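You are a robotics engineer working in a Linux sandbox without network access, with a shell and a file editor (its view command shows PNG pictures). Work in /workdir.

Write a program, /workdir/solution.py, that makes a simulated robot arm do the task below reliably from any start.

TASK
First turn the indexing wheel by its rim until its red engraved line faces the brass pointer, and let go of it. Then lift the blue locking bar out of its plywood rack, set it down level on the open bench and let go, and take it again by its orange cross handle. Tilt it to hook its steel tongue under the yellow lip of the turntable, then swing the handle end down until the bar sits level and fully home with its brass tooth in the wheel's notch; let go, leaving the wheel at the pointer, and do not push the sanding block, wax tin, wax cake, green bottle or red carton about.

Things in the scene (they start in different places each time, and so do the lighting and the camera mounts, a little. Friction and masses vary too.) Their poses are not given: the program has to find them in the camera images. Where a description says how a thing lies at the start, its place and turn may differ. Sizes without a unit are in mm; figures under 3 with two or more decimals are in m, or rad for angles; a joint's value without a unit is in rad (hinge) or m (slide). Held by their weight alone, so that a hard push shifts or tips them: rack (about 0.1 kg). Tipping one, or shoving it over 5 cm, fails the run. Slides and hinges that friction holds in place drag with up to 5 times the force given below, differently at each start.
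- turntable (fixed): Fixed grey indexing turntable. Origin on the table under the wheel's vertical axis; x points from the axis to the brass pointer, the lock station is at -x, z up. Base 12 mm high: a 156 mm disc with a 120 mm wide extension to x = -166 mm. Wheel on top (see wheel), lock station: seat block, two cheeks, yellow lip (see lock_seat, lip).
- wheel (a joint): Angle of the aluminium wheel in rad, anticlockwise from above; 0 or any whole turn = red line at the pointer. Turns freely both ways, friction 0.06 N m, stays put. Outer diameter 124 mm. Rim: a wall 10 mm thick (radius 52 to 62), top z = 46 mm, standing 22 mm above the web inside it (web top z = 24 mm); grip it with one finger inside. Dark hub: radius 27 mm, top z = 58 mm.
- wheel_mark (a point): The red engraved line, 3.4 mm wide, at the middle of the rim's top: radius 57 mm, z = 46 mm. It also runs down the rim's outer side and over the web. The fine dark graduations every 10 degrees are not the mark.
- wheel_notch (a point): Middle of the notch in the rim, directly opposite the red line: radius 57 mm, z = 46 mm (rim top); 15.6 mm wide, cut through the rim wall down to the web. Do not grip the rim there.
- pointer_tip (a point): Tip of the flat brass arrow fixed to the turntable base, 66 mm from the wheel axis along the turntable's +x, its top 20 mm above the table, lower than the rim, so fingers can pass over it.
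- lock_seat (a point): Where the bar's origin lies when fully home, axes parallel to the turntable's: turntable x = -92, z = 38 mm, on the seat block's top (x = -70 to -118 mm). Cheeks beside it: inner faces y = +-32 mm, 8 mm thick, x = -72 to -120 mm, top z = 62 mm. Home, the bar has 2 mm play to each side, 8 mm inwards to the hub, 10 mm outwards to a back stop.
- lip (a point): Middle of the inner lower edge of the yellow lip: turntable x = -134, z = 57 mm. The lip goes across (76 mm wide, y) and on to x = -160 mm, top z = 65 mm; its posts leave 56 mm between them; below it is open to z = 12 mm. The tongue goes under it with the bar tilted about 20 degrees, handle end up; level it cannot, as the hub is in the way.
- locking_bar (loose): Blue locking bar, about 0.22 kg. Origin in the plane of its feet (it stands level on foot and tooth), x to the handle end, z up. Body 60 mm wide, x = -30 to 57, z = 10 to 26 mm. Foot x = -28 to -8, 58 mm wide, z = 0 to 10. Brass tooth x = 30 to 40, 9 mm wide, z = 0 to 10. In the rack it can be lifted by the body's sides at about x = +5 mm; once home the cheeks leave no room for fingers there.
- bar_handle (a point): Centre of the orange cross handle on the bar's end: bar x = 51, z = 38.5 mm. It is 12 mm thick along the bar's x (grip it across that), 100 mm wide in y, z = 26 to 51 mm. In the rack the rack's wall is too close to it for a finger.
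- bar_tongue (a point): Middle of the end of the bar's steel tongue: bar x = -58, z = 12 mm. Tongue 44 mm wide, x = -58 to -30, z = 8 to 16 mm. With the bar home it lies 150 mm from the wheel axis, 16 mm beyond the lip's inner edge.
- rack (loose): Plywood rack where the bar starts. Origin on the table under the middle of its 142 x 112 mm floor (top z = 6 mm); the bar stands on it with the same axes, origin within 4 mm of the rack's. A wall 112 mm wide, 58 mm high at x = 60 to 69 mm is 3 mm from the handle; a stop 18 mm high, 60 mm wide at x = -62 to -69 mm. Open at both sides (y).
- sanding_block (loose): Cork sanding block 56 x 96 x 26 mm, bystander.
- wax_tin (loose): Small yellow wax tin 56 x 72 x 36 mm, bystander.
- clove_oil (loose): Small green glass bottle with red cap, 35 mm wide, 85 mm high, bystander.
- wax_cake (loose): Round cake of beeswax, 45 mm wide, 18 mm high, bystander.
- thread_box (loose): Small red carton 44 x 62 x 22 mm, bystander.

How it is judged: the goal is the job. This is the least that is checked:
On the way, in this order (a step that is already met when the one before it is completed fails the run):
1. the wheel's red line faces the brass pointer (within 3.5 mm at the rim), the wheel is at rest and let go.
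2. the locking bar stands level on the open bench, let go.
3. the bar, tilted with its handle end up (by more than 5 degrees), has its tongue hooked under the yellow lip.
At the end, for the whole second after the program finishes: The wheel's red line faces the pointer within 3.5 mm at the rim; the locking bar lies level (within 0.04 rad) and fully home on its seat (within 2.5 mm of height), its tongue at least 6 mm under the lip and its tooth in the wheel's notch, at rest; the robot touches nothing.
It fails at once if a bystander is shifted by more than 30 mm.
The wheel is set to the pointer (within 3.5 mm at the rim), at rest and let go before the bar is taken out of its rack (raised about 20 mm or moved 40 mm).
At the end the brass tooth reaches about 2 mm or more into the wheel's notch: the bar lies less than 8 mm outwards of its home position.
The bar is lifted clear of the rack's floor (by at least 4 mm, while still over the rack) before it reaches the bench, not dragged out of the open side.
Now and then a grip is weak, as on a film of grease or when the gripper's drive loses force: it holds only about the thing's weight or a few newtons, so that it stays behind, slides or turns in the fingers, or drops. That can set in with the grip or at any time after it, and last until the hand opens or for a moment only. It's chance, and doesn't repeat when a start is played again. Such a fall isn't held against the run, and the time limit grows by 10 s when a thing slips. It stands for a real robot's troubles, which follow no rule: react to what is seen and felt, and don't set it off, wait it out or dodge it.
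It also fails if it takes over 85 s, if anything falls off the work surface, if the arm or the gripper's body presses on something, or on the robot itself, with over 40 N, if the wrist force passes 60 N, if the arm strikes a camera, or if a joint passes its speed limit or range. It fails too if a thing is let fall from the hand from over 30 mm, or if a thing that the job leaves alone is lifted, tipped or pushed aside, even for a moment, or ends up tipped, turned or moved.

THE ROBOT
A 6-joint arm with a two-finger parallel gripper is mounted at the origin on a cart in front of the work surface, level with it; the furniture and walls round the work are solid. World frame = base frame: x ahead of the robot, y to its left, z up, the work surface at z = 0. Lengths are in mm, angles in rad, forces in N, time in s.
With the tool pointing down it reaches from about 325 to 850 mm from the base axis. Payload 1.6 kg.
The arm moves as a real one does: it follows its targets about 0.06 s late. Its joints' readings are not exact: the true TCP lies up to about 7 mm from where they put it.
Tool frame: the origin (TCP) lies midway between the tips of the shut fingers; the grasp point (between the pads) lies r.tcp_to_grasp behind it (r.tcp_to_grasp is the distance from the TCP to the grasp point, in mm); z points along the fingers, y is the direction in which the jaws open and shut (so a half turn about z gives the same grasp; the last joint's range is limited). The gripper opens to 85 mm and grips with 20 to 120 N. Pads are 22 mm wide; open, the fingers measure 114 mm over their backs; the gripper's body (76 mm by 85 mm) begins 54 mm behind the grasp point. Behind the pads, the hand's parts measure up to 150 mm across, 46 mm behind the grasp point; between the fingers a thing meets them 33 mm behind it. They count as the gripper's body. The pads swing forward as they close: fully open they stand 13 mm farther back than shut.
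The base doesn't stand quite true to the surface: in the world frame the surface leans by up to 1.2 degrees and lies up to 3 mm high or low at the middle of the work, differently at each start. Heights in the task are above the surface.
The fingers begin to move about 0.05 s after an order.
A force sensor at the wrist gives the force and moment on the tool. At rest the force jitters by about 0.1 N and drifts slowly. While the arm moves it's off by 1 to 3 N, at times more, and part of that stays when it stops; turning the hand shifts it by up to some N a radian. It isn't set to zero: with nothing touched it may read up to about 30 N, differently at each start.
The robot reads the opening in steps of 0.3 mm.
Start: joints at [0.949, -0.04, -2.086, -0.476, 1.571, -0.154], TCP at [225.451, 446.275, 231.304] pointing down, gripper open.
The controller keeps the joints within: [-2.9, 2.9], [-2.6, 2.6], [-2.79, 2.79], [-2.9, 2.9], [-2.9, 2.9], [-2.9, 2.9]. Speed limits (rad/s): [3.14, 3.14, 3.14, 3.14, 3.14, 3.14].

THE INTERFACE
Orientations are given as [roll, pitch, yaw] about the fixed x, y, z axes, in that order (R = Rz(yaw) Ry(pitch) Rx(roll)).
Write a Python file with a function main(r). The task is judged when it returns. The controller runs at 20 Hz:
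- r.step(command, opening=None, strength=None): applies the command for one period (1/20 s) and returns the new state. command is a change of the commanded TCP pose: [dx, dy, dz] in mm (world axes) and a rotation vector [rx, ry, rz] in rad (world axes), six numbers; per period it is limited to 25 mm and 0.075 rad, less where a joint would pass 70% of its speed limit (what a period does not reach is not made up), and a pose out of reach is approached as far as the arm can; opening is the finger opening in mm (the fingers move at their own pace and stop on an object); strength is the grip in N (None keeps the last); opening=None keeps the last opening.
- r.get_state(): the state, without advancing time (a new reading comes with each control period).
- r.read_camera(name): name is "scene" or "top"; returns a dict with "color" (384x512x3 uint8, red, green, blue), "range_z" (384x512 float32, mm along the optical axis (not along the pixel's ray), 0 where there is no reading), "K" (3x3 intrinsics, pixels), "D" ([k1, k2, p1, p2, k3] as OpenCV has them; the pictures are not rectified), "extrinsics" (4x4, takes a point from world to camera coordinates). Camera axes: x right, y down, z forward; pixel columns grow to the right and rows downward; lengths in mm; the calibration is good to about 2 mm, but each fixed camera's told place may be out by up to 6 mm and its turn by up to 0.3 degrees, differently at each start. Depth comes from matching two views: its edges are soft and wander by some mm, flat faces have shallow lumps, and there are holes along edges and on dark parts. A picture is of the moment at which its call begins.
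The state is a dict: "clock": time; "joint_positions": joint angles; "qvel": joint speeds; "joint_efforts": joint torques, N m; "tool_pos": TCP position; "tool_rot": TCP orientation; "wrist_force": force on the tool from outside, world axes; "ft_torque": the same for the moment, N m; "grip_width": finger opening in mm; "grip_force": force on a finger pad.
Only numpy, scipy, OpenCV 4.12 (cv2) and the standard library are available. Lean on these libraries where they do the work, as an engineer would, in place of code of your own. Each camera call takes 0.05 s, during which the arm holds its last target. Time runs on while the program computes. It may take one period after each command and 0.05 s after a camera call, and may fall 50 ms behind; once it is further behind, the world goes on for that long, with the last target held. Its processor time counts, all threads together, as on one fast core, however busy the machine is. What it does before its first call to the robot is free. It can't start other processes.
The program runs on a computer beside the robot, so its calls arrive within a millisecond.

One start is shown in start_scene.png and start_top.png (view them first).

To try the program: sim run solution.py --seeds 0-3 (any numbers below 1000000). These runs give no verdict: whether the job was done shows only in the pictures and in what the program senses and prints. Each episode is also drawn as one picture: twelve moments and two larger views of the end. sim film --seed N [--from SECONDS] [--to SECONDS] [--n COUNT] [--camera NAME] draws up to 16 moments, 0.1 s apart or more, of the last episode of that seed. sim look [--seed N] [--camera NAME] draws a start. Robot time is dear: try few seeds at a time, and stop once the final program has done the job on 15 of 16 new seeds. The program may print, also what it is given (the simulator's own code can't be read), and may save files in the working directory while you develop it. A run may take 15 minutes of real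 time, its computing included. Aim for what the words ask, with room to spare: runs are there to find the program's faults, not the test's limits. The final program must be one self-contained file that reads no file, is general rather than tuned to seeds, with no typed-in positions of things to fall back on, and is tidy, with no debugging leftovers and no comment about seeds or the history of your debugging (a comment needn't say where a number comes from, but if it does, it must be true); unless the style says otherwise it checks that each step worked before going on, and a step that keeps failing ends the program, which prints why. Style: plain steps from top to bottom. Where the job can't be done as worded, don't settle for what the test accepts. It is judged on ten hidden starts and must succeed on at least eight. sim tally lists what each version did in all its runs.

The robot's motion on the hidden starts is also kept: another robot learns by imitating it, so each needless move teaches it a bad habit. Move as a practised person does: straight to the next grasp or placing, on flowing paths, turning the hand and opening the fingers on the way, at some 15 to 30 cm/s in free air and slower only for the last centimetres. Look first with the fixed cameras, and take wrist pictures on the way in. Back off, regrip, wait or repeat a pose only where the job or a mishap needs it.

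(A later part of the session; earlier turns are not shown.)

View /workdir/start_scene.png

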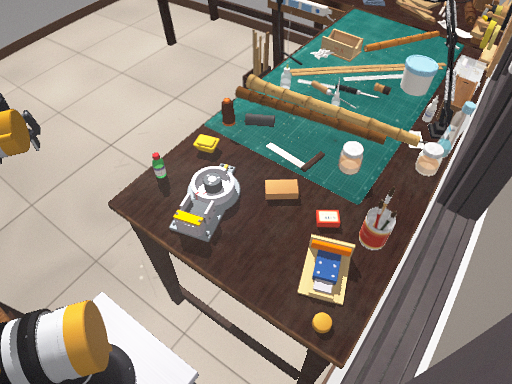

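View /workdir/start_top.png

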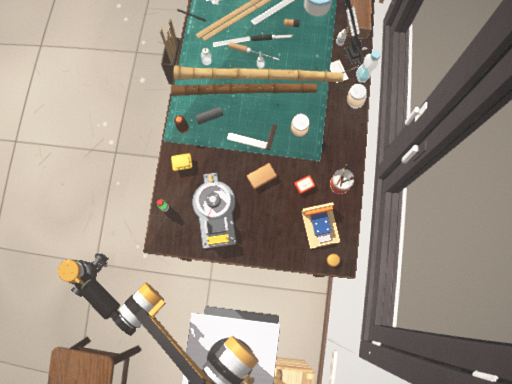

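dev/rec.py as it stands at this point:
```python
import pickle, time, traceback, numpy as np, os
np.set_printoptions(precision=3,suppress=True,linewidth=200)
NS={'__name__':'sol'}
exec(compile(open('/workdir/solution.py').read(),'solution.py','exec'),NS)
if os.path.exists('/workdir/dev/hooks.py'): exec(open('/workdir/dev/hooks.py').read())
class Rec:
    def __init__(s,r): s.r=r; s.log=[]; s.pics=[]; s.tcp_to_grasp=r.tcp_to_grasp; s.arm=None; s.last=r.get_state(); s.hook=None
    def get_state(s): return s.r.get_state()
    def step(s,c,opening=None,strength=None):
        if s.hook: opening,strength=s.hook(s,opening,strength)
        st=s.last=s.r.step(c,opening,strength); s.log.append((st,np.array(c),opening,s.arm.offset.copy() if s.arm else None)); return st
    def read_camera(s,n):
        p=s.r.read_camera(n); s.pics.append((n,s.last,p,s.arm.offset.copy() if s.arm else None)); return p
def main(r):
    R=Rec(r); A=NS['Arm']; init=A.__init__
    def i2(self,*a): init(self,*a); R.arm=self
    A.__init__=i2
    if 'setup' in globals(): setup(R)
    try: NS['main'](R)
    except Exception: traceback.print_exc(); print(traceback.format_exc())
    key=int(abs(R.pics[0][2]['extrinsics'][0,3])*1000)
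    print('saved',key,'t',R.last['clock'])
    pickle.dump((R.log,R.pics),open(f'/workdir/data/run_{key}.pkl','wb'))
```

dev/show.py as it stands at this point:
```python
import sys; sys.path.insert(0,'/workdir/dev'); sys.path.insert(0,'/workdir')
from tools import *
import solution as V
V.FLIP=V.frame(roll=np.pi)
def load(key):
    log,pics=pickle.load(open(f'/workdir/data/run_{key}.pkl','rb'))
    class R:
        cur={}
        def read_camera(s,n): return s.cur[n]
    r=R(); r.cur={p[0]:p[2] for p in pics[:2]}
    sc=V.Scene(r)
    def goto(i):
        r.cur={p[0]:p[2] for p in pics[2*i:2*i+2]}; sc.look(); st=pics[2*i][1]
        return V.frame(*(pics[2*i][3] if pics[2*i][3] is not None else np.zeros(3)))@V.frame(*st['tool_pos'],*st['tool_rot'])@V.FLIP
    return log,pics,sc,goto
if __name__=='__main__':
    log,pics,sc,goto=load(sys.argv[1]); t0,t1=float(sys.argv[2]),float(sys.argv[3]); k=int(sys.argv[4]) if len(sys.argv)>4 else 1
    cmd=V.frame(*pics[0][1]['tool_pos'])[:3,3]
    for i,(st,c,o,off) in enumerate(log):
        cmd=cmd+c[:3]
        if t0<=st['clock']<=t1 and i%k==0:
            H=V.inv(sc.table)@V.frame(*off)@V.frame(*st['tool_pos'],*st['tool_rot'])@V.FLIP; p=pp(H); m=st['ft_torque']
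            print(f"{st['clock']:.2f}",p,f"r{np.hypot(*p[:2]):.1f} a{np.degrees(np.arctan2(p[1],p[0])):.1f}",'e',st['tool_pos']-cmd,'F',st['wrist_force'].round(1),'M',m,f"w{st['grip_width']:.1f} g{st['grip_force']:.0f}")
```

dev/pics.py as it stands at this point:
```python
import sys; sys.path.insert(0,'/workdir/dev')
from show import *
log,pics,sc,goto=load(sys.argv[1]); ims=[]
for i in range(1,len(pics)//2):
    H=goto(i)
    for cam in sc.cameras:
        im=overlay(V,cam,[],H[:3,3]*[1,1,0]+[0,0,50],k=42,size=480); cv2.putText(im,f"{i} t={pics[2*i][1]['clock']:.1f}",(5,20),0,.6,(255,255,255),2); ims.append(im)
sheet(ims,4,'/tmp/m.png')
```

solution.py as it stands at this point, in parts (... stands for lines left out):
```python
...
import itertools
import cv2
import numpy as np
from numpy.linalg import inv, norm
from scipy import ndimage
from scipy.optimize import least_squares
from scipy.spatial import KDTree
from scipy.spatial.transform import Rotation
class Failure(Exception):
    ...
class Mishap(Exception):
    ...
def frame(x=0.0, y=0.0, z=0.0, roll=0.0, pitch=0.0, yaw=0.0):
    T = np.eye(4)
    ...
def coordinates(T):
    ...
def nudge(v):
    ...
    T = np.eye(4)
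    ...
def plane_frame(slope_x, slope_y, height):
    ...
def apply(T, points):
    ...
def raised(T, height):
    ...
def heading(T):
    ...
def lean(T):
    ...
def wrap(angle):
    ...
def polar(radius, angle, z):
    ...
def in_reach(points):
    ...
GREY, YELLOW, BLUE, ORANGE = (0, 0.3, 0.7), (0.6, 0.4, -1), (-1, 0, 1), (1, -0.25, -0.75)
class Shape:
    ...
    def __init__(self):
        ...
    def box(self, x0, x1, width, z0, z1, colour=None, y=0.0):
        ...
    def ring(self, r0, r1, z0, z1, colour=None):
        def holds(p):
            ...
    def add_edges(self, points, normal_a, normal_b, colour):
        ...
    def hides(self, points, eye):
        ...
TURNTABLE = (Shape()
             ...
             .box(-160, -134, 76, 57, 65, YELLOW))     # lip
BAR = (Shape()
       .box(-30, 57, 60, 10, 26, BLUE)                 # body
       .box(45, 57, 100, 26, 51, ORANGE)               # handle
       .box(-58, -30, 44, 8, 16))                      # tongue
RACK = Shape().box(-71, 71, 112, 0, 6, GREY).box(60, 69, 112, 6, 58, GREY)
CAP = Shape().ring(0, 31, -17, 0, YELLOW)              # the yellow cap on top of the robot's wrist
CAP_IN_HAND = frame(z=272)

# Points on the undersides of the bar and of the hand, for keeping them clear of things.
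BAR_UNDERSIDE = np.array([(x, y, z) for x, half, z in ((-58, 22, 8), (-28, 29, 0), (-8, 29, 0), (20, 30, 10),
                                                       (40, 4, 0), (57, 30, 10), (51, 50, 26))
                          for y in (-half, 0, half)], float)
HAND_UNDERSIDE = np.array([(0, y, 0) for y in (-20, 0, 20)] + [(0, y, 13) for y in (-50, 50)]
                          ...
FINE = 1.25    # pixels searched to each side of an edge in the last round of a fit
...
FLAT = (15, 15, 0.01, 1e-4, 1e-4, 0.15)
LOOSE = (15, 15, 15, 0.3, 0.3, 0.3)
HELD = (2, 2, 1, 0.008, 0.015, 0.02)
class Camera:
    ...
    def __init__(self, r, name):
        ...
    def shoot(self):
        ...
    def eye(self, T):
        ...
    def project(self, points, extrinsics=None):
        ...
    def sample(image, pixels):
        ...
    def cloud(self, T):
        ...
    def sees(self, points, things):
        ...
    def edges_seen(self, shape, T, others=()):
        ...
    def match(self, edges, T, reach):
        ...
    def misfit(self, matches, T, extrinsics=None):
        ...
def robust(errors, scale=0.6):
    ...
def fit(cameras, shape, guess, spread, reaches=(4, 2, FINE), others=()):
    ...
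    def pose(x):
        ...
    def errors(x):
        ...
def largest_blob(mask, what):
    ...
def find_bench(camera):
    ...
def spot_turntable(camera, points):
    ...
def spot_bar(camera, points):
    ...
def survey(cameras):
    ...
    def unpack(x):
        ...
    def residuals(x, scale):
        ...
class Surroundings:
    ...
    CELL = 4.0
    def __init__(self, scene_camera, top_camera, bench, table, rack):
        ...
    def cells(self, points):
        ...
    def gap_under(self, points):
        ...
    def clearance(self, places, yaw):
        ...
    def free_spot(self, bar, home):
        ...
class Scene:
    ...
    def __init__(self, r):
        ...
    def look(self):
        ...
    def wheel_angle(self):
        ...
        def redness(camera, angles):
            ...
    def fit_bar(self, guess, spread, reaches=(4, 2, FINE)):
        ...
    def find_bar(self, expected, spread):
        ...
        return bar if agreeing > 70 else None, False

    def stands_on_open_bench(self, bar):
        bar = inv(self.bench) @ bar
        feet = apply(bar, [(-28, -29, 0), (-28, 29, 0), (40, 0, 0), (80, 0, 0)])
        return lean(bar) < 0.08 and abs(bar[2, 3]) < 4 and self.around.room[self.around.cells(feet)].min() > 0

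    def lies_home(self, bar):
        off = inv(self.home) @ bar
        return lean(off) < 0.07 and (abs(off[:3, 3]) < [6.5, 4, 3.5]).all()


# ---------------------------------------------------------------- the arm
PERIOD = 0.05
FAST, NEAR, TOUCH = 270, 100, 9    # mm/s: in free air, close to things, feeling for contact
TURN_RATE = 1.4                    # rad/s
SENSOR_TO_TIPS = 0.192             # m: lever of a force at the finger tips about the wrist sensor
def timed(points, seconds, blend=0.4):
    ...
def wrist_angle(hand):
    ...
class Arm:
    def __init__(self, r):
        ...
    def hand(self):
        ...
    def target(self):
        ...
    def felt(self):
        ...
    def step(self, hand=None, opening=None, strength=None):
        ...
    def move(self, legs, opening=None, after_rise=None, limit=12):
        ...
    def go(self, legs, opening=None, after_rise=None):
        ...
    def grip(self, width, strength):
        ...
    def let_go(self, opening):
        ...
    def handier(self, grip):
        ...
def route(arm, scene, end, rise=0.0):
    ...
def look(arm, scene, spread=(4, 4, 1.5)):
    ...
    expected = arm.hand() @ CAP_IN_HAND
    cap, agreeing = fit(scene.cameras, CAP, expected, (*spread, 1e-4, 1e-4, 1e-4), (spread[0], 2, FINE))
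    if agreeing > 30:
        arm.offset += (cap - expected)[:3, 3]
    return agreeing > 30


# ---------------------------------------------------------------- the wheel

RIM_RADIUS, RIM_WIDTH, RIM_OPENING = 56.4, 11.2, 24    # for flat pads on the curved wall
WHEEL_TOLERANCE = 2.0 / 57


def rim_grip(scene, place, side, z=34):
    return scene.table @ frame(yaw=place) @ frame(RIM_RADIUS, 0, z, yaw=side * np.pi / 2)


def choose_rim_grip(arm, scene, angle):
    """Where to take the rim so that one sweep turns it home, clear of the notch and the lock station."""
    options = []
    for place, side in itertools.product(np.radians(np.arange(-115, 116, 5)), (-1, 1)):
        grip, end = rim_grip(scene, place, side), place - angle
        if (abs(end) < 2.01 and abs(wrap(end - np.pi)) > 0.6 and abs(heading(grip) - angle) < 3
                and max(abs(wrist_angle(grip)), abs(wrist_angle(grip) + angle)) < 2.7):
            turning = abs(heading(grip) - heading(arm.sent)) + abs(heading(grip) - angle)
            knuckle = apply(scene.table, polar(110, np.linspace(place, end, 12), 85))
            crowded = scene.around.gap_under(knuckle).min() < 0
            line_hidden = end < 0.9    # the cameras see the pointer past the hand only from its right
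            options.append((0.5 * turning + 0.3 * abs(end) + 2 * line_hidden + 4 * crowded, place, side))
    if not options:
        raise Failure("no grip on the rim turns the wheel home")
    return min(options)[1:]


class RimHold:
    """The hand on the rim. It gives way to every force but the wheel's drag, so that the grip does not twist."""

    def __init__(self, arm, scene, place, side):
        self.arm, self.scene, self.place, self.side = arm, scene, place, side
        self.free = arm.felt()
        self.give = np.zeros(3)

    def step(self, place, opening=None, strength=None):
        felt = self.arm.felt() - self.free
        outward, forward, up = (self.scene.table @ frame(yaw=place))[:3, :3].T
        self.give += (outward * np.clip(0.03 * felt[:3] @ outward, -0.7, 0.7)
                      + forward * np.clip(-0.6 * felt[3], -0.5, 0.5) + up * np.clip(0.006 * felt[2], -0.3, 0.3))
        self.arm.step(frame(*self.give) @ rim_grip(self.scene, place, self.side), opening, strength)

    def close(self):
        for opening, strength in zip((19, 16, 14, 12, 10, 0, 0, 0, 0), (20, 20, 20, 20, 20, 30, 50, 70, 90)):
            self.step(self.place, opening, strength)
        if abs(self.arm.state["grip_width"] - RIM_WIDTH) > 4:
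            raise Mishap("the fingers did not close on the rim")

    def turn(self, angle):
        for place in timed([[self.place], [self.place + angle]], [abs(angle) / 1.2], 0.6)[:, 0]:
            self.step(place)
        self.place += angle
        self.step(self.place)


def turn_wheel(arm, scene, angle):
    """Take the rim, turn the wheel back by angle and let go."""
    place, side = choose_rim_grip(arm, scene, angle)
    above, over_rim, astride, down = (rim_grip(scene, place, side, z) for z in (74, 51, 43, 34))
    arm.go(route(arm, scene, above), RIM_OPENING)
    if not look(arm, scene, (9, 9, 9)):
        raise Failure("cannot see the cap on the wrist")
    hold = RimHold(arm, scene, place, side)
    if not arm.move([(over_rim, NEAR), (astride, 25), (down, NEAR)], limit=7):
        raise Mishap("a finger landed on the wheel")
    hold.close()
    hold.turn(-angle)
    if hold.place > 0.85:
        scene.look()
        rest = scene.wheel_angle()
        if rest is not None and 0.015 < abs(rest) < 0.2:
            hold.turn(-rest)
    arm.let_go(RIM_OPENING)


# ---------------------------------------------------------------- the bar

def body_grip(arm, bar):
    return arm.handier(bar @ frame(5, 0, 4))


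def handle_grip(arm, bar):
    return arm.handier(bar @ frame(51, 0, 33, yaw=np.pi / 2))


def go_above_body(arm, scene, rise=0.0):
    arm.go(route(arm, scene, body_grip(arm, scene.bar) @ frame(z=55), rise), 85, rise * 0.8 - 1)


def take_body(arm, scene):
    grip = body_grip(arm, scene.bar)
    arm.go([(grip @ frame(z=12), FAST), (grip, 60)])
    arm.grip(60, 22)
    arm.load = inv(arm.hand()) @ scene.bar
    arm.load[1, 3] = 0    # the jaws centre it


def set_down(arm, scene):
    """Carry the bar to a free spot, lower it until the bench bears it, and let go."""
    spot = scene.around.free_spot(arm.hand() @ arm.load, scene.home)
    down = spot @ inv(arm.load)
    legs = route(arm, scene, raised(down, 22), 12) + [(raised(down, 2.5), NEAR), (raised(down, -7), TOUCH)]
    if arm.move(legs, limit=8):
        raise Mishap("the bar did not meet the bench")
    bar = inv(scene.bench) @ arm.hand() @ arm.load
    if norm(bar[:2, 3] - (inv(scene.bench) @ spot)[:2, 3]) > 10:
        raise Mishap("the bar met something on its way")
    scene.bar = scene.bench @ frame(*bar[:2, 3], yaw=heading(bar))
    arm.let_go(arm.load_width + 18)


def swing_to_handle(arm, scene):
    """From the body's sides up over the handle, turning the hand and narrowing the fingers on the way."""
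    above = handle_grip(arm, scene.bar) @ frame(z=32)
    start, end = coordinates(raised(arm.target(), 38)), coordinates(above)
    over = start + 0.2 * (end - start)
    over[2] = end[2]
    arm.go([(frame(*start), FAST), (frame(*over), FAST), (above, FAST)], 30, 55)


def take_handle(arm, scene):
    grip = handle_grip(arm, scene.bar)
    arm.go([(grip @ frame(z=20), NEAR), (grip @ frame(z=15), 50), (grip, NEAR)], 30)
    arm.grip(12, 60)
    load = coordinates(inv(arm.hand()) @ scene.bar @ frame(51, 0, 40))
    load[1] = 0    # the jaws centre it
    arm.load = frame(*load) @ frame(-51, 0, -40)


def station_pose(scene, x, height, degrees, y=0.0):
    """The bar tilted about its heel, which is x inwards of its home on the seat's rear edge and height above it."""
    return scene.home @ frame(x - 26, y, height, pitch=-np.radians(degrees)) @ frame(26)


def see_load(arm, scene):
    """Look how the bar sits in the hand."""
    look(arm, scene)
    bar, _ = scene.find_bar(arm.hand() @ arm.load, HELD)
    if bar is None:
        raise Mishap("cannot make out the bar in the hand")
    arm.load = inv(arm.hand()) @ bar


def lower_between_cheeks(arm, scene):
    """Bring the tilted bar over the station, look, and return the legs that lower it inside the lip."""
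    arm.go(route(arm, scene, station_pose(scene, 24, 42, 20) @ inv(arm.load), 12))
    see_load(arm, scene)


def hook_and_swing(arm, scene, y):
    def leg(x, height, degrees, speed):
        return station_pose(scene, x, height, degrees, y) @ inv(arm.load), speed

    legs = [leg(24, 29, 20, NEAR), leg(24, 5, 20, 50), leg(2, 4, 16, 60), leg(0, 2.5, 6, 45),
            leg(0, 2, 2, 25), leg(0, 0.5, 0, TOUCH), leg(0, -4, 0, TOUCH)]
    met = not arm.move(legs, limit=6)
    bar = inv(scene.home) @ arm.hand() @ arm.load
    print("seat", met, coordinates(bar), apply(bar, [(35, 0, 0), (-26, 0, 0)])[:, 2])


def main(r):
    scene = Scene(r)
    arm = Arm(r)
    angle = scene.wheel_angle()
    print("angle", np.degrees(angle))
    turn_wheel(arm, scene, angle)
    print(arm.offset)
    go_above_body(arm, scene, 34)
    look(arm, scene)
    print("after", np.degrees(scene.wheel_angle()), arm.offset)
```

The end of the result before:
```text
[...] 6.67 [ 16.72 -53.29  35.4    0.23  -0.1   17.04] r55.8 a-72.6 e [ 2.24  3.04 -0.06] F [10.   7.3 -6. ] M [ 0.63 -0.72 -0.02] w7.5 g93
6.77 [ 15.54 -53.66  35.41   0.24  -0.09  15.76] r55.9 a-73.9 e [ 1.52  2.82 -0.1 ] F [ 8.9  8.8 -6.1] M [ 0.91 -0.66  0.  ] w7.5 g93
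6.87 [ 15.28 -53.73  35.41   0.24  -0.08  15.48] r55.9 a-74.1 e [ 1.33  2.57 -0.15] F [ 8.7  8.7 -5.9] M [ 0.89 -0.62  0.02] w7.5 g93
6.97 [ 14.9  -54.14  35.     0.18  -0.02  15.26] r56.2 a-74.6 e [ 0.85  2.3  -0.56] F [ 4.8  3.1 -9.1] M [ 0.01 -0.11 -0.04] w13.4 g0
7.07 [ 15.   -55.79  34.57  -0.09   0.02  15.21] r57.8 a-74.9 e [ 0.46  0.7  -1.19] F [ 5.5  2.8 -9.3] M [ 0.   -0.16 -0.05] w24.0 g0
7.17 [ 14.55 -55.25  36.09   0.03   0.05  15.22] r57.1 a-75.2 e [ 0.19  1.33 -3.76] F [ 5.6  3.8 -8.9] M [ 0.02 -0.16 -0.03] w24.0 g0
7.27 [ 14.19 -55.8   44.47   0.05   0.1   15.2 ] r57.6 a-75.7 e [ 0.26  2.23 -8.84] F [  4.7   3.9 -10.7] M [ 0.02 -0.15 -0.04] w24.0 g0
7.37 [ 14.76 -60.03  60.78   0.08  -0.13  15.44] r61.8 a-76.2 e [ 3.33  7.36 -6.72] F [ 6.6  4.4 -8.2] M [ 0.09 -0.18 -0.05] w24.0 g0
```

```bash
cd /workdir; cat > dev/hooks.py <<'E'
def setup(R):
    S=NS; H=S['RimHold']; st=H.step; n=[0]
    def s2(self,place,*a):
        st(self,place,*a); n[0]+=1
        if n[0] in (4,6,9) or (n[0]>9 and n[0]%4==0): self.scene.look()
    H.step=s2
    def tw(arm,scene,angle,f=S['turn_wheel']):
        f(arm,scene,angle)
    S['choose_rim_grip']=lambda arm,scene,angle: (max(angle-1.9,0.5) if angle>2 else 2.0, 1 if angle>2 else -1)
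E
sim run dev/rec.py --seeds 0-2; cat > dev/track.py <<'E'
import sys; sys.path.insert(0,'/workdir/dev')
from show import *
for key in sys.argv[1:]:
  log,pics,sc,goto=load(key); cams=sc.cameras; print(key)
  for i in range(len(pics)//2):
    H=V.inv(sc.table)@goto(i); o=[]
    for k,c in enumerate(cams):
        sc.cameras=[c]; a=sc.wheel_angle(); st=pics[2*i+k][1]
        o.append(np.nan if a is None else np.degrees(a))
    sc.cameras=cams; p=pp(H); o=np.array(o); pos=np.degrees(np.arctan2(p[1],p[0]))
    print(f"{st['clock']:.2f} pos {pos:.1f} r {np.hypot(*p[:2]):.1f} yaw {p[5]:.1f} mark",o,'mark-yaw',(o-p[5])%180,'mark-pos',o-pos,'Mz',st['ft_torque'][2].round(2),'g',round(st['grip_force']),'qv',st['qvel'][5].round(2))
E
python3 dev/track.py 346928 354351 361347
```

```text
seed 0: ran (11.65 s, 0.25 s of it while the program computed)
  peaks (forces smoothed over 0.04 s; joint_speed as a share of its limit): {'wrist_N': 16.57, 'joint_speed': 0.4}
  printed:
    angle 139.73478554947872
    [ 3.986 -2.785  1.986]
    after 2.6021092656540588 [ 0.877 -3.665  1.236]
    saved 346928 t 10.25
seed 1: ran (10.86 s, 0.21 s of it while the program computed)
  peaks (forces smoothed over 0.04 s; joint_speed as a share of its limit): {'wrist_N': 25.7, 'joint_speed': 0.36}
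  printed:
    angle 89.422017855192
    [2.22  2.036 2.951]
    after 3.464076778020306 [-0.009  0.11   2.18 ]
    saved 354351 t 9.4583
seed 2: ran (11.12 s, 0.42 s of it while the program computed)
  peaks (forces smoothed over 0.04 s; joint_speed as a share of its limit): {'wrist_N': 13.4, 'joint_speed': 0.36}
  printed:
    angle 118.93393408205591
    [3.62  2.877 2.418]
    after 1.7864789194723762 [1.518 1.242 1.692]
    saved 361347 t 9.7167
seed 0 drawn, picture: /workdir/pics/film_21_0.png
seed 1 drawn, picture: /workdir/pics/film_21_1.png
seed 2 drawn, picture: /workdir/pics/film_21_2.png
3 run
346928
0.00 pos 161.8 r 481.8 yaw 80.2 mark [139.75    nan] mark-yaw [59.59   nan] mark-pos [-22.09    nan] Mz -0.06 g 0 qv 0.0
2.75 pos 29.6 r 57.5 yaw 120.8 mark [139.75    nan] mark-yaw [18.99   nan] mark-pos [110.13    nan] Mz -0.05 g 0 qv -0.01
4.05 pos 30.7 r 57.3 yaw 120.8 mark [nan nan] mark-yaw [nan nan] mark-pos [nan nan] Mz -0.04 g 0 qv -0.0
4.25 pos 30.6 r 57.2 yaw 120.6 mark [139.86    nan] mark-yaw [19.22   nan] mark-pos [109.22    nan] Mz -0.07 g 16 qv 0.0
4.50 pos 30.6 r 57.3 yaw 120.6 mark [139.85    nan] mark-yaw [19.23   nan] mark-pos [109.21    nan] Mz -0.22 g 93 qv 0.0
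4.75 pos 30.6 r 57.2 yaw 120.4 mark [139.82    nan] mark-yaw [19.46   nan] mark-pos [109.17    nan] Mz -0.09 g 92 qv 0.09
5.05 pos 27.1 r 57.2 yaw 115.9 mark [   nan 135.47] mark-yaw [  nan 19.54] mark-pos [   nan 108.38] Mz 0.28 g 93 qv 0.66
5.35 pos 15.1 r 57.1 yaw 104.0 mark [   nan 122.49] mark-yaw [  nan 18.46] mark-pos [   nan 107.42] Mz 0.16 g 92 qv 1.01
5.65 pos 1.4 r 57.0 yaw 90.3 mark [   nan 107.73] mark-yaw [  nan 17.41] mark-pos [   nan 106.32] Mz 0.12 g 92 qv 1.02
5.95 pos -12.4 r 56.8 yaw 76.5 mark [  nan 94.75] mark-yaw [  nan 18.21] mark-pos [   nan 107.15] Mz 0.06 g 92 qv 1.03
6.25 pos -26.4 r 56.6 yaw 62.8 mark [nan nan] mark-yaw [nan nan] mark-pos [nan nan] Mz -0.03 g 92 qv 1.05
6.55 pos -40.3 r 56.5 yaw 49.0 mark [nan nan] mark-yaw [nan nan] mark-pos [nan nan] Mz -0.06 g 92 qv 1.11
6.85 pos -54.1 r 56.3 yaw 35.3 mark [  nan 54.17] mark-yaw [  nan 18.88] mark-pos [   nan 108.26] Mz -0.06 g 92 qv 1.11
7.15 pos -67.9 r 56.2 yaw 21.5 mark [ nan 40.3] mark-yaw [  nan 18.77] mark-pos [   nan 108.23] Mz -0.02 g 92 qv 1.11
7.45 pos -81.7 r 56.2 yaw 7.7 mark [nan nan] mark-yaw [nan nan] mark-pos [nan nan] Mz 0.06 g 92 qv 1.14
7.75 pos -95.5 r 56.2 yaw -5.9 mark [nan nan] mark-yaw [nan nan] mark-pos [nan nan] Mz 0.11 g 92 qv 1.1
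8.05 pos -105.8 r 56.2 yaw -16.1 mark [5.94  nan] mark-yaw [22. nan] mark-pos [111.71    nan] Mz 0.06 g 92 qv 0.53
8.35 pos -108.7 r 56.2 yaw -18.8 mark [2.86  nan] mark-yaw [21.71   nan] mark-pos [111.54    nan] Mz 0.03 g 92 qv 0.04
10.25 pos -90.9 r 333.7 yaw 25.3 mark [2.66 2.37] mark-yaw [157.32 157.03] mark-pos [93.6  93.31] Mz -0.05 g 0 qv -0.02
354351
0.00 pos 129.0 r 452.2 yaw 47.8 mark [88.71 89.87] mark-yaw [40.92 42.08] mark-pos [-40.29 -39.13] Mz -0.07 g 0 qv 0.0
2.26 pos 114.1 r 55.2 yaw 24.4 mark [88.96   nan] mark-yaw [64.53   nan] mark-pos [-25.12    nan] Mz -0.09 g 0 qv -0.0
3.56 pos 112.7 r 56.4 yaw 24.5 mark [88.87   nan] mark-yaw [64.32   nan] mark-pos [-23.85    nan] Mz -0.08 g 2 qv 0.0
3.76 pos 112.3 r 57.7 yaw 24.5 mark [88.83   nan] mark-yaw [64.31   nan] mark-pos [-23.51    nan] Mz -0.31 g 25 qv -0.0
4.01 pos 112.9 r 57.9 yaw 24.4 mark [88.7  nan] mark-yaw [64.3  nan] mark-pos [-24.2   nan] Mz -0.95 g 90 qv -0.0
4.26 pos 114.0 r 58.0 yaw 24.1 mark [90.42   nan] mark-yaw [66.28   nan] mark-pos [-23.57    nan] Mz -0.49 g 86 qv 0.1
4.56 pos 111.1 r 58.0 yaw 19.6 mark [87.34   nan] mark-yaw [67.75   nan] mark-pos [-23.74    nan] Mz 0.24 g 87 qv 0.75
4.86 pos 99.0 r 57.7 yaw 7.6 mark [74.92   nan] mark-yaw [67.31   nan] mark-pos [-24.07    nan] Mz 0.05 g 87 qv 1.12
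5.16 pos 85.3 r 57.3 yaw -6.1 mark [nan nan] mark-yaw [nan nan] mark-pos [nan nan] Mz -0.01 g 87 qv 1.1
5.46 pos 71.6 r 56.9 yaw -19.8 mark [48.2  nan] mark-yaw [68.04   nan] mark-pos [-23.44    nan] Mz -0.04 g 87 qv 1.08
5.76 pos 58.0 r 56.5 yaw -33.5 mark [34.31   nan] mark-yaw [67.84   nan] mark-pos [-23.66    nan] Mz -0.03 g 87 qv 1.06
6.06 pos 44.2 r 56.1 yaw -47.2 mark [20.79   nan] mark-yaw [68.03   nan] mark-pos [-23.42    nan] Mz -0.02 g 87 qv 1.03
6.36 pos 32.0 r 55.8 yaw -59.3 mark [9.11  nan] mark-yaw [68.4  nan] mark-pos [-22.92    nan] Mz -0.01 g 87 qv 0.69
6.66 pos 26.9 r 55.6 yaw -64.4 mark [4.07  nan] mark-yaw [68.45   nan] mark-pos [-22.8   nan] Mz -0.01 g 87 qv 0.12
9.46 pos -111.7 r 462.2 yaw -2.3 mark [3.44 3.51] mark-yaw [5.72 5.79] mark-pos [115.18 115.25] Mz -0.09 g 0 qv -0.03
361347
0.00 pos 150.1 r 485.9 yaw 77.4 mark [119.15 118.7 ] mark-yaw [41.74 41.29] mark-pos [-30.97 -31.42] Mz -0.03 g 0 qv -0.0
2.87 pos 27.8 r 56.9 yaw 118.6 mark [119.25    nan] mark-yaw [0.69  nan] mark-pos [91.45   nan] Mz -0.02 g 0 qv -0.02
4.17 pos 28.8 r 56.8 yaw 118.7 mark [nan nan] mark-yaw [nan nan] mark-pos [nan nan] Mz -0.01 g 0 qv 0.0
4.37 pos 29.4 r 57.1 yaw 118.5 mark [nan nan] mark-yaw [nan nan] mark-pos [nan nan] Mz -0.13 g 14 qv -0.0
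4.62 pos 29.6 r 57.2 yaw 118.5 mark [nan nan] mark-yaw [nan nan] mark-pos [nan nan] Mz -0.14 g 93 qv 0.0
4.87 pos 29.6 r 57.2 yaw 118.2 mark [nan nan] mark-yaw [nan nan] mark-pos [nan nan] Mz -0.03 g 93 qv 0.09
5.17 pos 25.4 r 57.0 yaw 113.7 mark [   nan 114.28] mark-yaw [ nan 0.58] mark-pos [  nan 88.89] Mz 0.05 g 92 qv 0.66
5.47 pos 13.4 r 56.7 yaw 101.8 mark [   nan 100.04] mark-yaw [   nan 178.23] mark-pos [  nan 86.62] Mz -0.02 g 92 qv 1.04
5.77 pos -0.3 r 56.4 yaw 88.1 mark [  nan 86.54] mark-yaw [   nan 178.48] mark-pos [  nan 86.84] Mz -0.03 g 92 qv 1.08
6.07 pos -14.1 r 56.0 yaw 74.3 mark [  nan 73.74] mark-yaw [   nan 179.44] mark-pos [  nan 87.86] Mz -0.04 g 92 qv 1.09
6.37 pos -28.0 r 55.7 yaw 60.6 mark [  nan 60.15] mark-yaw [  nan 179.6] mark-pos [  nan 88.17] Mz -0.03 g 92 qv 1.09
6.67 pos -42.0 r 55.4 yaw 46.8 mark [  nan 47.23] mark-yaw [ nan 0.42] mark-pos [  nan 89.26] Mz -0.02 g 92 qv 1.1
6.97 pos -56.1 r 55.2 yaw 33.1 mark [nan nan] mark-yaw [nan nan] mark-pos [nan nan] Mz -0.02 g 92 qv 1.12
7.27 pos -70.3 r 55.1 yaw 19.3 mark [  nan 20.64] mark-yaw [ nan 1.34] mark-pos [ nan 90.9] Mz -0.01 g 92 qv 1.11
7.57 pos -83.3 r 55.1 yaw 6.7 mark [nan nan] mark-yaw [nan nan] mark-pos [nan nan] Mz 0.0 g 92 qv 0.84
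7.87 pos -89.7 r 55.1 yaw 0.4 mark [nan nan] mark-yaw [nan nan] mark-pos [nan nan] Mz 0.01 g 92 qv 0.2
9.72 pos -78.6 r 292.1 yaw 29.1 mark [1.61 2.35] mark-yaw [152.55 153.3 ] mark-pos [80.19 80.93] Mz -0.02 g 0 qv -0.01
```

```bash
cd /workdir; python3 - <<'E'
s=open('solution.py').read()
s=s.replace("frame(z=272)","frame(z=271)")
s=s[:s.index("# ---------------------------------------------------------------- the wheel")]+'''# ---------------------------------------------------------------- the wheel

TRIES = 4
RIM_RADIUS, RIM_WIDTH, RIM_OPENING = 56.4, 11.2, 24    # for flat pads on the curved wall
RIM_CREEP = 0.015         # share of a turn that the rim loses in the pads
RIM_TWIST = 23.0          # N m/rad: stiffness of the grip against twisting
WHEEL_TOLERANCE = 2 / 57


def rim_grip(scene, place, side, z=34):
    return scene.table @ frame(yaw=place) @ frame(RIM_RADIUS, 0, z, yaw=side * np.pi / 2)


def choose_rim_grip(arm, scene, angle):
    """Where to take the rim so that one sweep turns it home, clear of the notch and the lock station."""
    options = []
    for place, side in itertools.product(np.radians(np.arange(-125, 126, 5)), (-1, 1)):
        grip, end = rim_grip(scene, place, side), place - angle
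        if (abs(end) < 2.1 and abs(heading(grip) - angle) < 3
                and max(abs(wrist_angle(grip)), abs(wrist_angle(grip) + angle)) < 2.7):
            turning = abs(heading(grip) - heading(arm.sent)) + abs(heading(grip) - angle)
            knuckle = apply(scene.table, polar(110, np.linspace(place, end, 12), 85))
            crowded = scene.around.gap_under(knuckle).min() < 0
            hiding = np.clip(0.9 - end, 0, 0.6)    # the line shows best past a hand that ends left of the pointer
            options.append((0.5 * turning + 0.3 * abs(end) + 3 * hiding + 4 * crowded, place, side))
    if not options:
        raise Failure("no grip on the rim turns the wheel home")
    return min(options)[1:]


class RimHold:
    """The hand on the rim. It gives way to the wheel, so that an error in the axis does not strain the grip."""

    def __init__(self, arm, scene, place, side):
        self.arm, self.scene, self.place, self.side = arm, scene, place, side
        self.free = arm.felt()
        self.give = np.zeros(3)

    def step(self, place, opening=None, strength=None):
        felt = self.arm.felt() - self.free
        outward, forward, up = (self.scene.table @ frame(yaw=place))[:3, :3].T
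        self.give += outward * np.clip(0.03 * felt[:3] @ outward, -0.7, 0.7) + up * np.clip(0.006 * felt[2], -0.3, 0.3)
        if place != self.place:
            self.give -= forward * np.clip(0.6 * felt[3], -0.5, 0.5)
        self.arm.step(frame(*self.give) @ rim_grip(self.scene, place, self.side), opening, strength)

    def close(self):
        """Close gently, then firmly. Returns the twist in the grip, which the wheel will take up as it turns."""
        for opening, strength in zip((19, 16, 14, 12, 10, 0, 0, 0, 0, 0), (20, 20, 20, 20, 20, 30, 50, 70, 90, 90)):
            self.step(self.place, opening, strength)
        if not RIM_WIDTH - 6 < self.arm.state["grip_width"] < RIM_WIDTH + 3:
            raise Mishap("the fingers did not close on the rim")
        return (self.free - self.arm.felt())[3] / RIM_TWIST

    def turn(self, angle):
        end = self.place + angle * (1 + RIM_CREEP)
        for place in [*timed([[self.place], [end]], [abs(angle) / 1.25], 0.6)[:, 0], end]:
            self.step(place)
        self.place = end


def turn_wheel(arm, scene, angle):
    """Take the rim, turn the wheel back by angle and let go."""
    place, side = choose_rim_grip(arm, scene, angle)
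    above, over_rim, astride, down = (rim_grip(scene, place, side, z) for z in (74, 51, 43, 34))
    arm.go(route(arm, scene, above), RIM_OPENING)
    if not look(arm, scene, (9, 9, 9)):
        raise Failure("cannot see the cap on the wrist")
    hold = RimHold(arm, scene, place, side)
    if not arm.move([(over_rim, NEAR), (astride, 25), (down, NEAR)], limit=7):
        raise Mishap("a finger landed on the wheel")
    twist = hold.close()
    hold.turn(-angle - twist)
    scene.look()
    rest = scene.wheel_angle()
    print("twist", np.degrees(twist), "end", np.degrees(hold.place), "rest", rest and np.degrees(rest))
    if rest is not None and WHEEL_TOLERANCE * 0.6 < abs(rest) < 0.2:
        hold.turn(-rest)


def set_wheel(arm, scene):
    """Set the wheel to the pointer. Ends with the hand above the bar, from where the wheel is in view."""
    angle = scene.wheel_angle()
    for _ in range(TRIES):
        if angle is None:
            raise Failure("cannot see the wheel's red line")
        try:
            turn_wheel(arm, scene, angle)
        except Mishap as mishap:
            print(f"Mishap: {mishap}.")
        arm.let_go(RIM_OPENING)
        go_above_body(arm, scene, rise=34)
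        angle = scene.wheel_angle()
        if angle is not None:
            print(f"The red line is {angle * 57:+.1f} mm from the pointer.")
            if abs(angle) < WHEEL_TOLERANCE:
                return
    raise Failure("the wheel will not come to the pointer")


# ---------------------------------------------------------------- the bar, to the bench

def body_grip(arm, scene):
    return arm.handier(scene.bar @ frame(5, 0, 4))


def handle_grip(arm, scene):
    return arm.handier(scene.bar @ frame(51, 0, 33, yaw=np.pi / 2))


def go_above_body(arm, scene, rise=0):
    arm.go(route(arm, scene, body_grip(arm, scene) @ frame(z=55), rise), 85, after_rise=0.8 * rise - 1)
    look(arm, scene)


def take_body(arm, scene):
    grip = body_grip(arm, scene)
    arm.go([(grip @ frame(z=20), FAST), (grip, 70)])
    arm.grip(60, 22)
    load = coordinates(inv(arm.hand()) @ scene.bar)
    load[1] = 0    # the jaws centre it
    arm.load = frame(*load)


def set_down(arm, scene):
    """Carry the bar to a free spot, lower it until the bench bears it, and let go."""
    spot = scene.around.free_spot(arm.hand() @ arm.load, scene.home)
    down = spot @ inv(arm.load)
    legs = route(arm, scene, raised(down, 22), 12) + [(raised(down, 2.5), NEAR), (raised(down, -7), TOUCH)]
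    if arm.move(legs, limit=8):
        raise Mishap("the bar did not meet the bench")
    off = inv(spot) @ arm.hand() @ arm.load
    if norm(off[:2, 3]) > 10 or off[2, 3] > 25:
        raise Mishap("the bar met something on its way")
    print("down", coordinates(off))
    scene.bar = spot @ frame(*off[:2, 3], yaw=heading(off))
    arm.let_go(arm.load_width + 18)


def swing_to_handle(arm, scene):
    """From the body's sides up over the handle, turning the hand and narrowing the fingers on the way."""
    above = handle_grip(arm, scene) @ frame(z=32)
    start, end = coordinates(raised(arm.target(), 38)), coordinates(above)
    over = start + 0.15 * (end - start)
    over[2] = end[2]
    arm.go([(frame(*start), FAST), (frame(*over), FAST), (above, FAST)], 30, after_rise=55)


def go_above_handle(arm, scene):
    arm.go(route(arm, scene, handle_grip(arm, scene) @ frame(z=32)), 30)
    look(arm, scene)


def see_bar(arm, scene):
    """Find the loose bar where it should be, or wherever it lies. True if it is where it should be."""
    for _ in range(2):
        look(arm, scene)
        bar, as_expected = scene.find_bar(scene.bar, FLAT)
        if bar is not None:
            print("see_bar", as_expected, coordinates(inv(scene.bar) @ bar))
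            scene.bar = bar
            return as_expected
        arm.go([(frame(0, 60, 90) @ arm.target(), FAST)])    # out of the cameras' way
    raise Failure("cannot make out the bar, or it does not lie the right way up")


def recover(arm, scene, mishap):
    """Put down what is still held, lift the hand clear and find the bar."""
    print(f"Mishap: {mishap}.")
    if arm.load is not None:
        try:
            set_down(arm, scene)
        except Mishap as second:
            if arm.load is not None:
                raise Failure(f"{mishap}, and then {second}") from None
    arm.go([(raised(arm.target(), max(110 - arm.target()[2, 3], 10)), FAST)], arm.state["grip_width"] + 10)
    see_bar(arm, scene)


def stand_bar_on_bench(arm, scene):
    """Lift the bar by its body and stand it on the open bench. Starts above the body, ends above the handle."""
    for _ in range(TRIES):
        try:
            take_body(arm, scene)
            set_down(arm, scene)
            swing_to_handle(arm, scene)
            if see_bar(arm, scene):
                return
        except Mishap as mishap:
            recover(arm, scene, mishap)
        if scene.stands_on_open_bench(scene.bar):
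            return go_above_handle(arm, scene)
        go_above_body(arm, scene)
    raise Failure("the bar will not stand on the bench")


# ---------------------------------------------------------------- the bar, home

def take_handle(arm, scene):
    grip = handle_grip(arm, scene)
    arm.go([(grip @ frame(z=21), NEAR), (grip @ frame(z=15), 50), (grip, NEAR)], 30)
    arm.grip(12, 60)
    load = coordinates(inv(arm.hand()) @ scene.bar @ frame(51, 0, 40))
    load[1] = 0    # the jaws centre it
    arm.load = frame(*load) @ frame(-51, 0, -40)


def at_station(arm, scene, x, height, degrees, y=0.0):
    """The hand's pose with the bar tilted about its heel: x inwards of the seat's rear edge, height above it."""
    return scene.home @ frame(x - 26, y, height, pitch=-np.radians(degrees)) @ frame(26) @ inv(arm.load)


def see_load(arm, scene):
    """Look how the bar sits in the hand."""
    look(arm, scene)
    bar, e = scene.find_bar(arm.hand() @ arm.load, HELD)
    if bar is None:
        raise Mishap("cannot make out the bar in the hand")
    print("see_load", e, coordinates(inv(arm.hand() @ arm.load) @ bar))
    arm.load = inv(arm.hand()) @ bar


def hook_and_swing(arm, scene, y=0.0, lower=True):
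    """Lower the tilted bar between the cheeks, slide its tongue under the lip and swing it down onto the seat.

    Returns the heights of heel and tooth over the seat where the bar came to a stop.
    """
    path = [(24, 29, 20, NEAR), (24, 5, 20, 50)] if lower else [(max((inv(scene.home) @ scene.bar)[0, 3], 2), 4, 18, 40)]
    path += [(2, 4, 16, 60), (0, 2.5, 6, 45), (0, 2, 2, 25), (0, 0.5, 0, TOUCH), (0, -5, 0, TOUCH)]
    arm.move([(at_station(arm, scene, x, height, tilt, y), speed) for x, height, tilt, speed in path], limit=6)
    bar = inv(scene.home) @ arm.hand() @ arm.load
    print("seat", coordinates(bar), apply(bar, [(-26, 0, 0), (35, 0, 0)])[:, 2])
    return apply(bar, [(-26, 0, 0), (35, 0, 0)])[:, 2]


def seat_bar(arm, scene, between_cheeks):
    """Hook the held bar home. If it lands on a cheek or the rim, back out, look again and aim to one side."""
    if not between_cheeks:
        arm.go(route(arm, scene, at_station(arm, scene, 24, 42, 20), 12))
        see_load(arm, scene)
    for y in (0, 1.5, -1.5):
        heel, tooth = hook_and_swing(arm, scene, y, not between_cheeks)
        if tooth < 5:
            if tooth - heel > 1:
                arm.move([(at_station(arm, scene, 0, heel, 0, y), 25)])
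            return
        print("The bar stopped short of its seat.")
        unhook = [(2, 4, 16), (24, 5, 20)] if heel < 10 else []
        arm.go([(at_station(arm, scene, *pose, y), 60) for pose in unhook + [(24, 42, 20)]])
        see_load(arm, scene)
        between_cheeks = False
    raise Mishap("the bar does not go in")


def lock_wheel(arm, scene):
    """Take the bar by its handle and put it home. Starts above the handle, ends clear of everything."""
    for _ in range(TRIES):
        try:
            between_cheeks = scene.lies_between_cheeks(scene.bar)
            take_handle(arm, scene)
            seat_bar(arm, scene, between_cheeks)
            arm.let_go(28)
            arm.go([(raised(arm.target(), 90), FAST)])
            scene.bar = scene.home
            see_bar(arm, scene)
        except Mishap as mishap:
            recover(arm, scene, mishap)
        if scene.lies_home(scene.bar):
            return
        if scene.handle_is_walled_in(scene.bar):
            go_above_body(arm, scene)
            stand_bar_on_bench(arm, scene)
        else:
            go_above_handle(arm, scene)
    raise Failure("the bar will not go home")


# ---------------------------------------------------------------- the job

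def do_job(r):
    scene = Scene(r)
    arm = Arm(r)

    set_wheel(arm, scene)
    stand_bar_on_bench(arm, scene)
    lock_wheel(arm, scene)

    angle = scene.wheel_angle()
    if angle is not None and abs(angle) > 3.5 / 57:
        raise Failure("the bar is home, but the wheel has left the pointer")
    print("Done: the bar is home.", angle and angle * 57)


def main(r):
    try:
        do_job(r)
    except (Failure, Mishap) as reason:
        print(f"Stopped: {reason}.")
'''
s=s.replace('''    def lies_home(self, bar):''','''    def handle_is_walled_in(self, bar):
        wall = apply(self.rack, [(64, y, 58) for y in range(-56, 57, 8)])
        return norm(wall - apply(bar, [51, 0, 45]), axis=1).min() < 45

    def lies_between_cheeks(self, bar):
        off = inv(self.home) @ bar
        return abs(heading(off)) < 0.12 and (abs(off[:3, 3] - [10, 0, 0]) < [22, 4.5, 14]).all()

    def lies_home(self, bar):''')
open('solution.py','w').write(s)
E
cat > dev/hooks.py <<'E'
def setup(R):
    S=NS; h=S['hook_and_swing']
    def h2(arm,scene,y=0.0,lower=True):
        at=lambda *a:S['at_station'](arm,scene,*a)
        ok=arm.move([(at(24,29,20,y),100),(at(24,5,20,y),50),(at(6,5,16,y),60)],limit=6); out=[]
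        if ok:
            for sg in (1,-1):
                for _ in range(3): arm.step()
                f0=arm.felt()
                for k in range(60):
                    arm.step(at(6,5,16,sg*k*.15))
                    if abs((arm.felt()-f0)[:3]@scene.home[:3,1])>1.0: break
                out.append(S['apply'](np.linalg.inv(scene.home)@arm.hand()@arm.load,[-10,0,10])[1])
                arm.move([(at(6,5,16,0),20)])
            print('PROBE walls',np.array(out),'centre',np.mean(out))
        else: print('PROBE blocked')
        scene.bar=arm.hand()@arm.load
        return h(arm,scene,y,not ok)
    S['hook_and_swing']=h2
E
sim run dev/rec.py --seeds 0-3
```

```text
seed 0: ran (24.6 s, 0.3 s of it while the program computed)
  peaks (forces smoothed over 0.04 s; joint_speed as a share of its limit): {'wrist_N': 18.53, 'joint_speed': 0.45}
  printed:
    twist 0.5695825819155075 end -77.40893365336511 rest None
    The red line is +0.4 mm from the pointer.
    down [ 2.194  0.497 -0.426 -0.002 -0.008 -0.002]
    see_bar True [ 1.049  1.416  0.    -0.    -0.    -0.009]
    see_load True [ 2.425  0.945  0.174 -0.001  0.001 -0.011]
    PROBE walls [ 3.797 -0.79 ] centre 1.503490346599913
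    seat [ 1.455  0.739 -1.252  0.003 -0.002  0.001] [-1.304 -1.182]
    see_bar True [ 2.48  -0.136 -0.    -0.     0.     0.002]
    Done: the bar is home. 0.5409917215139377
    saved 346928 t 23.2
seed 1: ran (37.76 s, 0.86 s of it while the program computed)
  peaks (forces smoothed over 0.04 s; joint_speed as a share of its limit): {'wrist_N': 27.99, 'joint_speed': 0.46}
  printed:
    twist 1.9045827348947448 end 32.303500401061974 rest -0.1347056152192092
    The red line is -0.3 mm from the pointer.
    down [ 3.396 -0.483 -0.552 -0.003 -0.01   0.   ]
    see_bar True [ 2.227  0.035  0.     0.    -0.     0.005]
    see_load True [ 3.072 -0.554  0.356 -0.001 -0.001  0.013]
    PROBE walls [ 1.946 -2.176] centre -0.11471784562001974
    seat [ 2.435 -0.035 -0.748 -0.006  0.002 -0.002] [-0.7   -0.811]
    see_bar False [ 9.195  1.24  -5.402 -0.056 -0.066 -0.045]
    PROBE blocked
    seat [10.372  0.852 -3.548 -0.057 -0.08  -0.04 ] [-5.624 -0.754]
    see_bar False [ 8.851  0.278 -5.938 -0.061 -0.069 -0.025]
    PROBE blocked
    seat [10.135 -0.021 -3.289 -0.06  -0.09  -0.024] [-5.632 -0.135]
    see_bar False [ 8.878  0.438 -5.821 -0.067 -0.068 -0.033]
    PROBE blocked
    seat [10.292  0.02  -3.13  -0.065 -0.089 -0.029] [-5.45  -0.008]
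    see_bar False [ 8.78   0.653 -5.994 -0.066 -0.072 -0.032]
    Stopped: the bar will not go home.
    saved 354351 t 36.3583
seed 2: ran (23.74 s, 0.29 s of it while the program computed)
  peaks (forces smoothed over 0.04 s; joint_speed as a share of its limit): {'wrist_N': 18.8, 'joint_speed': 0.45}
  printed:
    twist 0.35373372470946507 end -81.07698282386683 rest None
    The red line is -0.2 mm from the pointer.
    down [ 1.983  0.909  3.116  0.    -0.008 -0.001]
    see_bar True [-0.337  1.354  0.    -0.    -0.    -0.011]
    see_load True [ 3.178  0.665 -0.039 -0.002  0.001 -0.004]
    PROBE walls [ 3.721 -0.906] centre 1.4075559009178593
    seat [ 0.925  0.955 -2.105  0.004 -0.002 -0.   ] [-2.151 -2.044]
    see_bar True [ 1.815  0.33  -0.    -0.     0.    -0.004]
    Done: the bar is home. -0.11221153483086356
    saved 361347 t 22.3417
seed 3: ran (24.55 s, 0.3 s of it while the program computed)
  peaks (forces smoothed over 0.04 s; joint_speed as a share of its limit): {'wrist_N': 17.28, 'joint_speed': 0.46}
  printed:
    twist 1.116092736698091 end 56.00157686922287 rest -0.7832687660426868
    The red line is -0.8 mm from the pointer.
    down [ 1.182  1.372  0.66  -0.001 -0.009  0.002]
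    see_bar True [-0.193 -2.171  0.     0.    -0.     0.004]
    see_load True [ 2.685  0.333 -0.008 -0.001 -0.004  0.01 ]
    PROBE walls [ 2.518 -2.084] centre 0.2171289073291407
    seat [ 0.832  1.206 -1.146 -0.007 -0.003  0.001] [-1.216 -1.051]
    see_bar True [ 1.854  0.464 -0.    -0.     0.     0.005]
    Done: the bar is home. -0.35614419059454827
    saved 364604 t 23.15
seed 0 drawn, picture: /workdir/pics/film_25_0.png
seed 1 drawn, picture: /workdir/pics/film_25_1.png
seed 2 drawn, picture: /workdir/pics/film_25_2.png
seed 3 drawn, picture: /workdir/pics/film_25_3.png
4 run
```

```bash
cd /workdir; cat > dev/ov.py <<'E'
import sys; sys.path.insert(0,'/workdir/dev')
from show import *
# overlays of free fits at the given picture numbers: key:i
ims=[]
for a in sys.argv[1:]:
    key,i=a.split(':'); log,pics,sc,goto=load(key); i=int(i)%(len(pics)//2); goto(i)
    T,n=sc.fit_bar(sc.home,V.LOOSE); print(a,pics[2*i][1]['clock'],pp(V.inv(sc.home)@T),n)
    for cam in sc.cameras:
        k=30 if cam.name=='scene' else 24; size=480; c=V.apply(T,[10,0,20])
        im=overlay(V,cam,[],c,k=k,size=size); u,v=cam.project(c[None])[0].astype(int); f=size/(2*k)
        E=cam.edges_seen(V.BAR,sc.home,[(V.TURNTABLE,sc.table)])
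        for P,col in ((cam.project(V.apply(sc.home,E[:,0])),(0,255,0)),(cam.project(V.apply(T,E[:,0])),(255,0,255))):
            for p in (P-[u-k,v-k]+.5)*f: cv2.circle(im,tuple(np.round((p-.5)*8).astype(int)),8,col,-1,cv2.LINE_AA,3)
        ims.append(im)
sheet(ims,4,'/tmp/m.png')
E
python3 dev/ov.py 354351:-1 346928:-1 361347:-1 364604:-1
```

View /tmp/m.png

```text
354351:-1 36.3583 [ 7.87  0.6  -4.91 -2.54 -3.77 -0.79] 146
346928:-1 23.2 [ 3.9   2.49 -3.5  -0.56 -0.42 -0.38] 171
361347:-1 22.3417 [ 3.39  2.13 -4.   -1.97 -0.25 -0.85] 184
364604:-1 23.15 [ 4.3   1.32 -3.93 -2.57 -1.65 -1.13] 186
```

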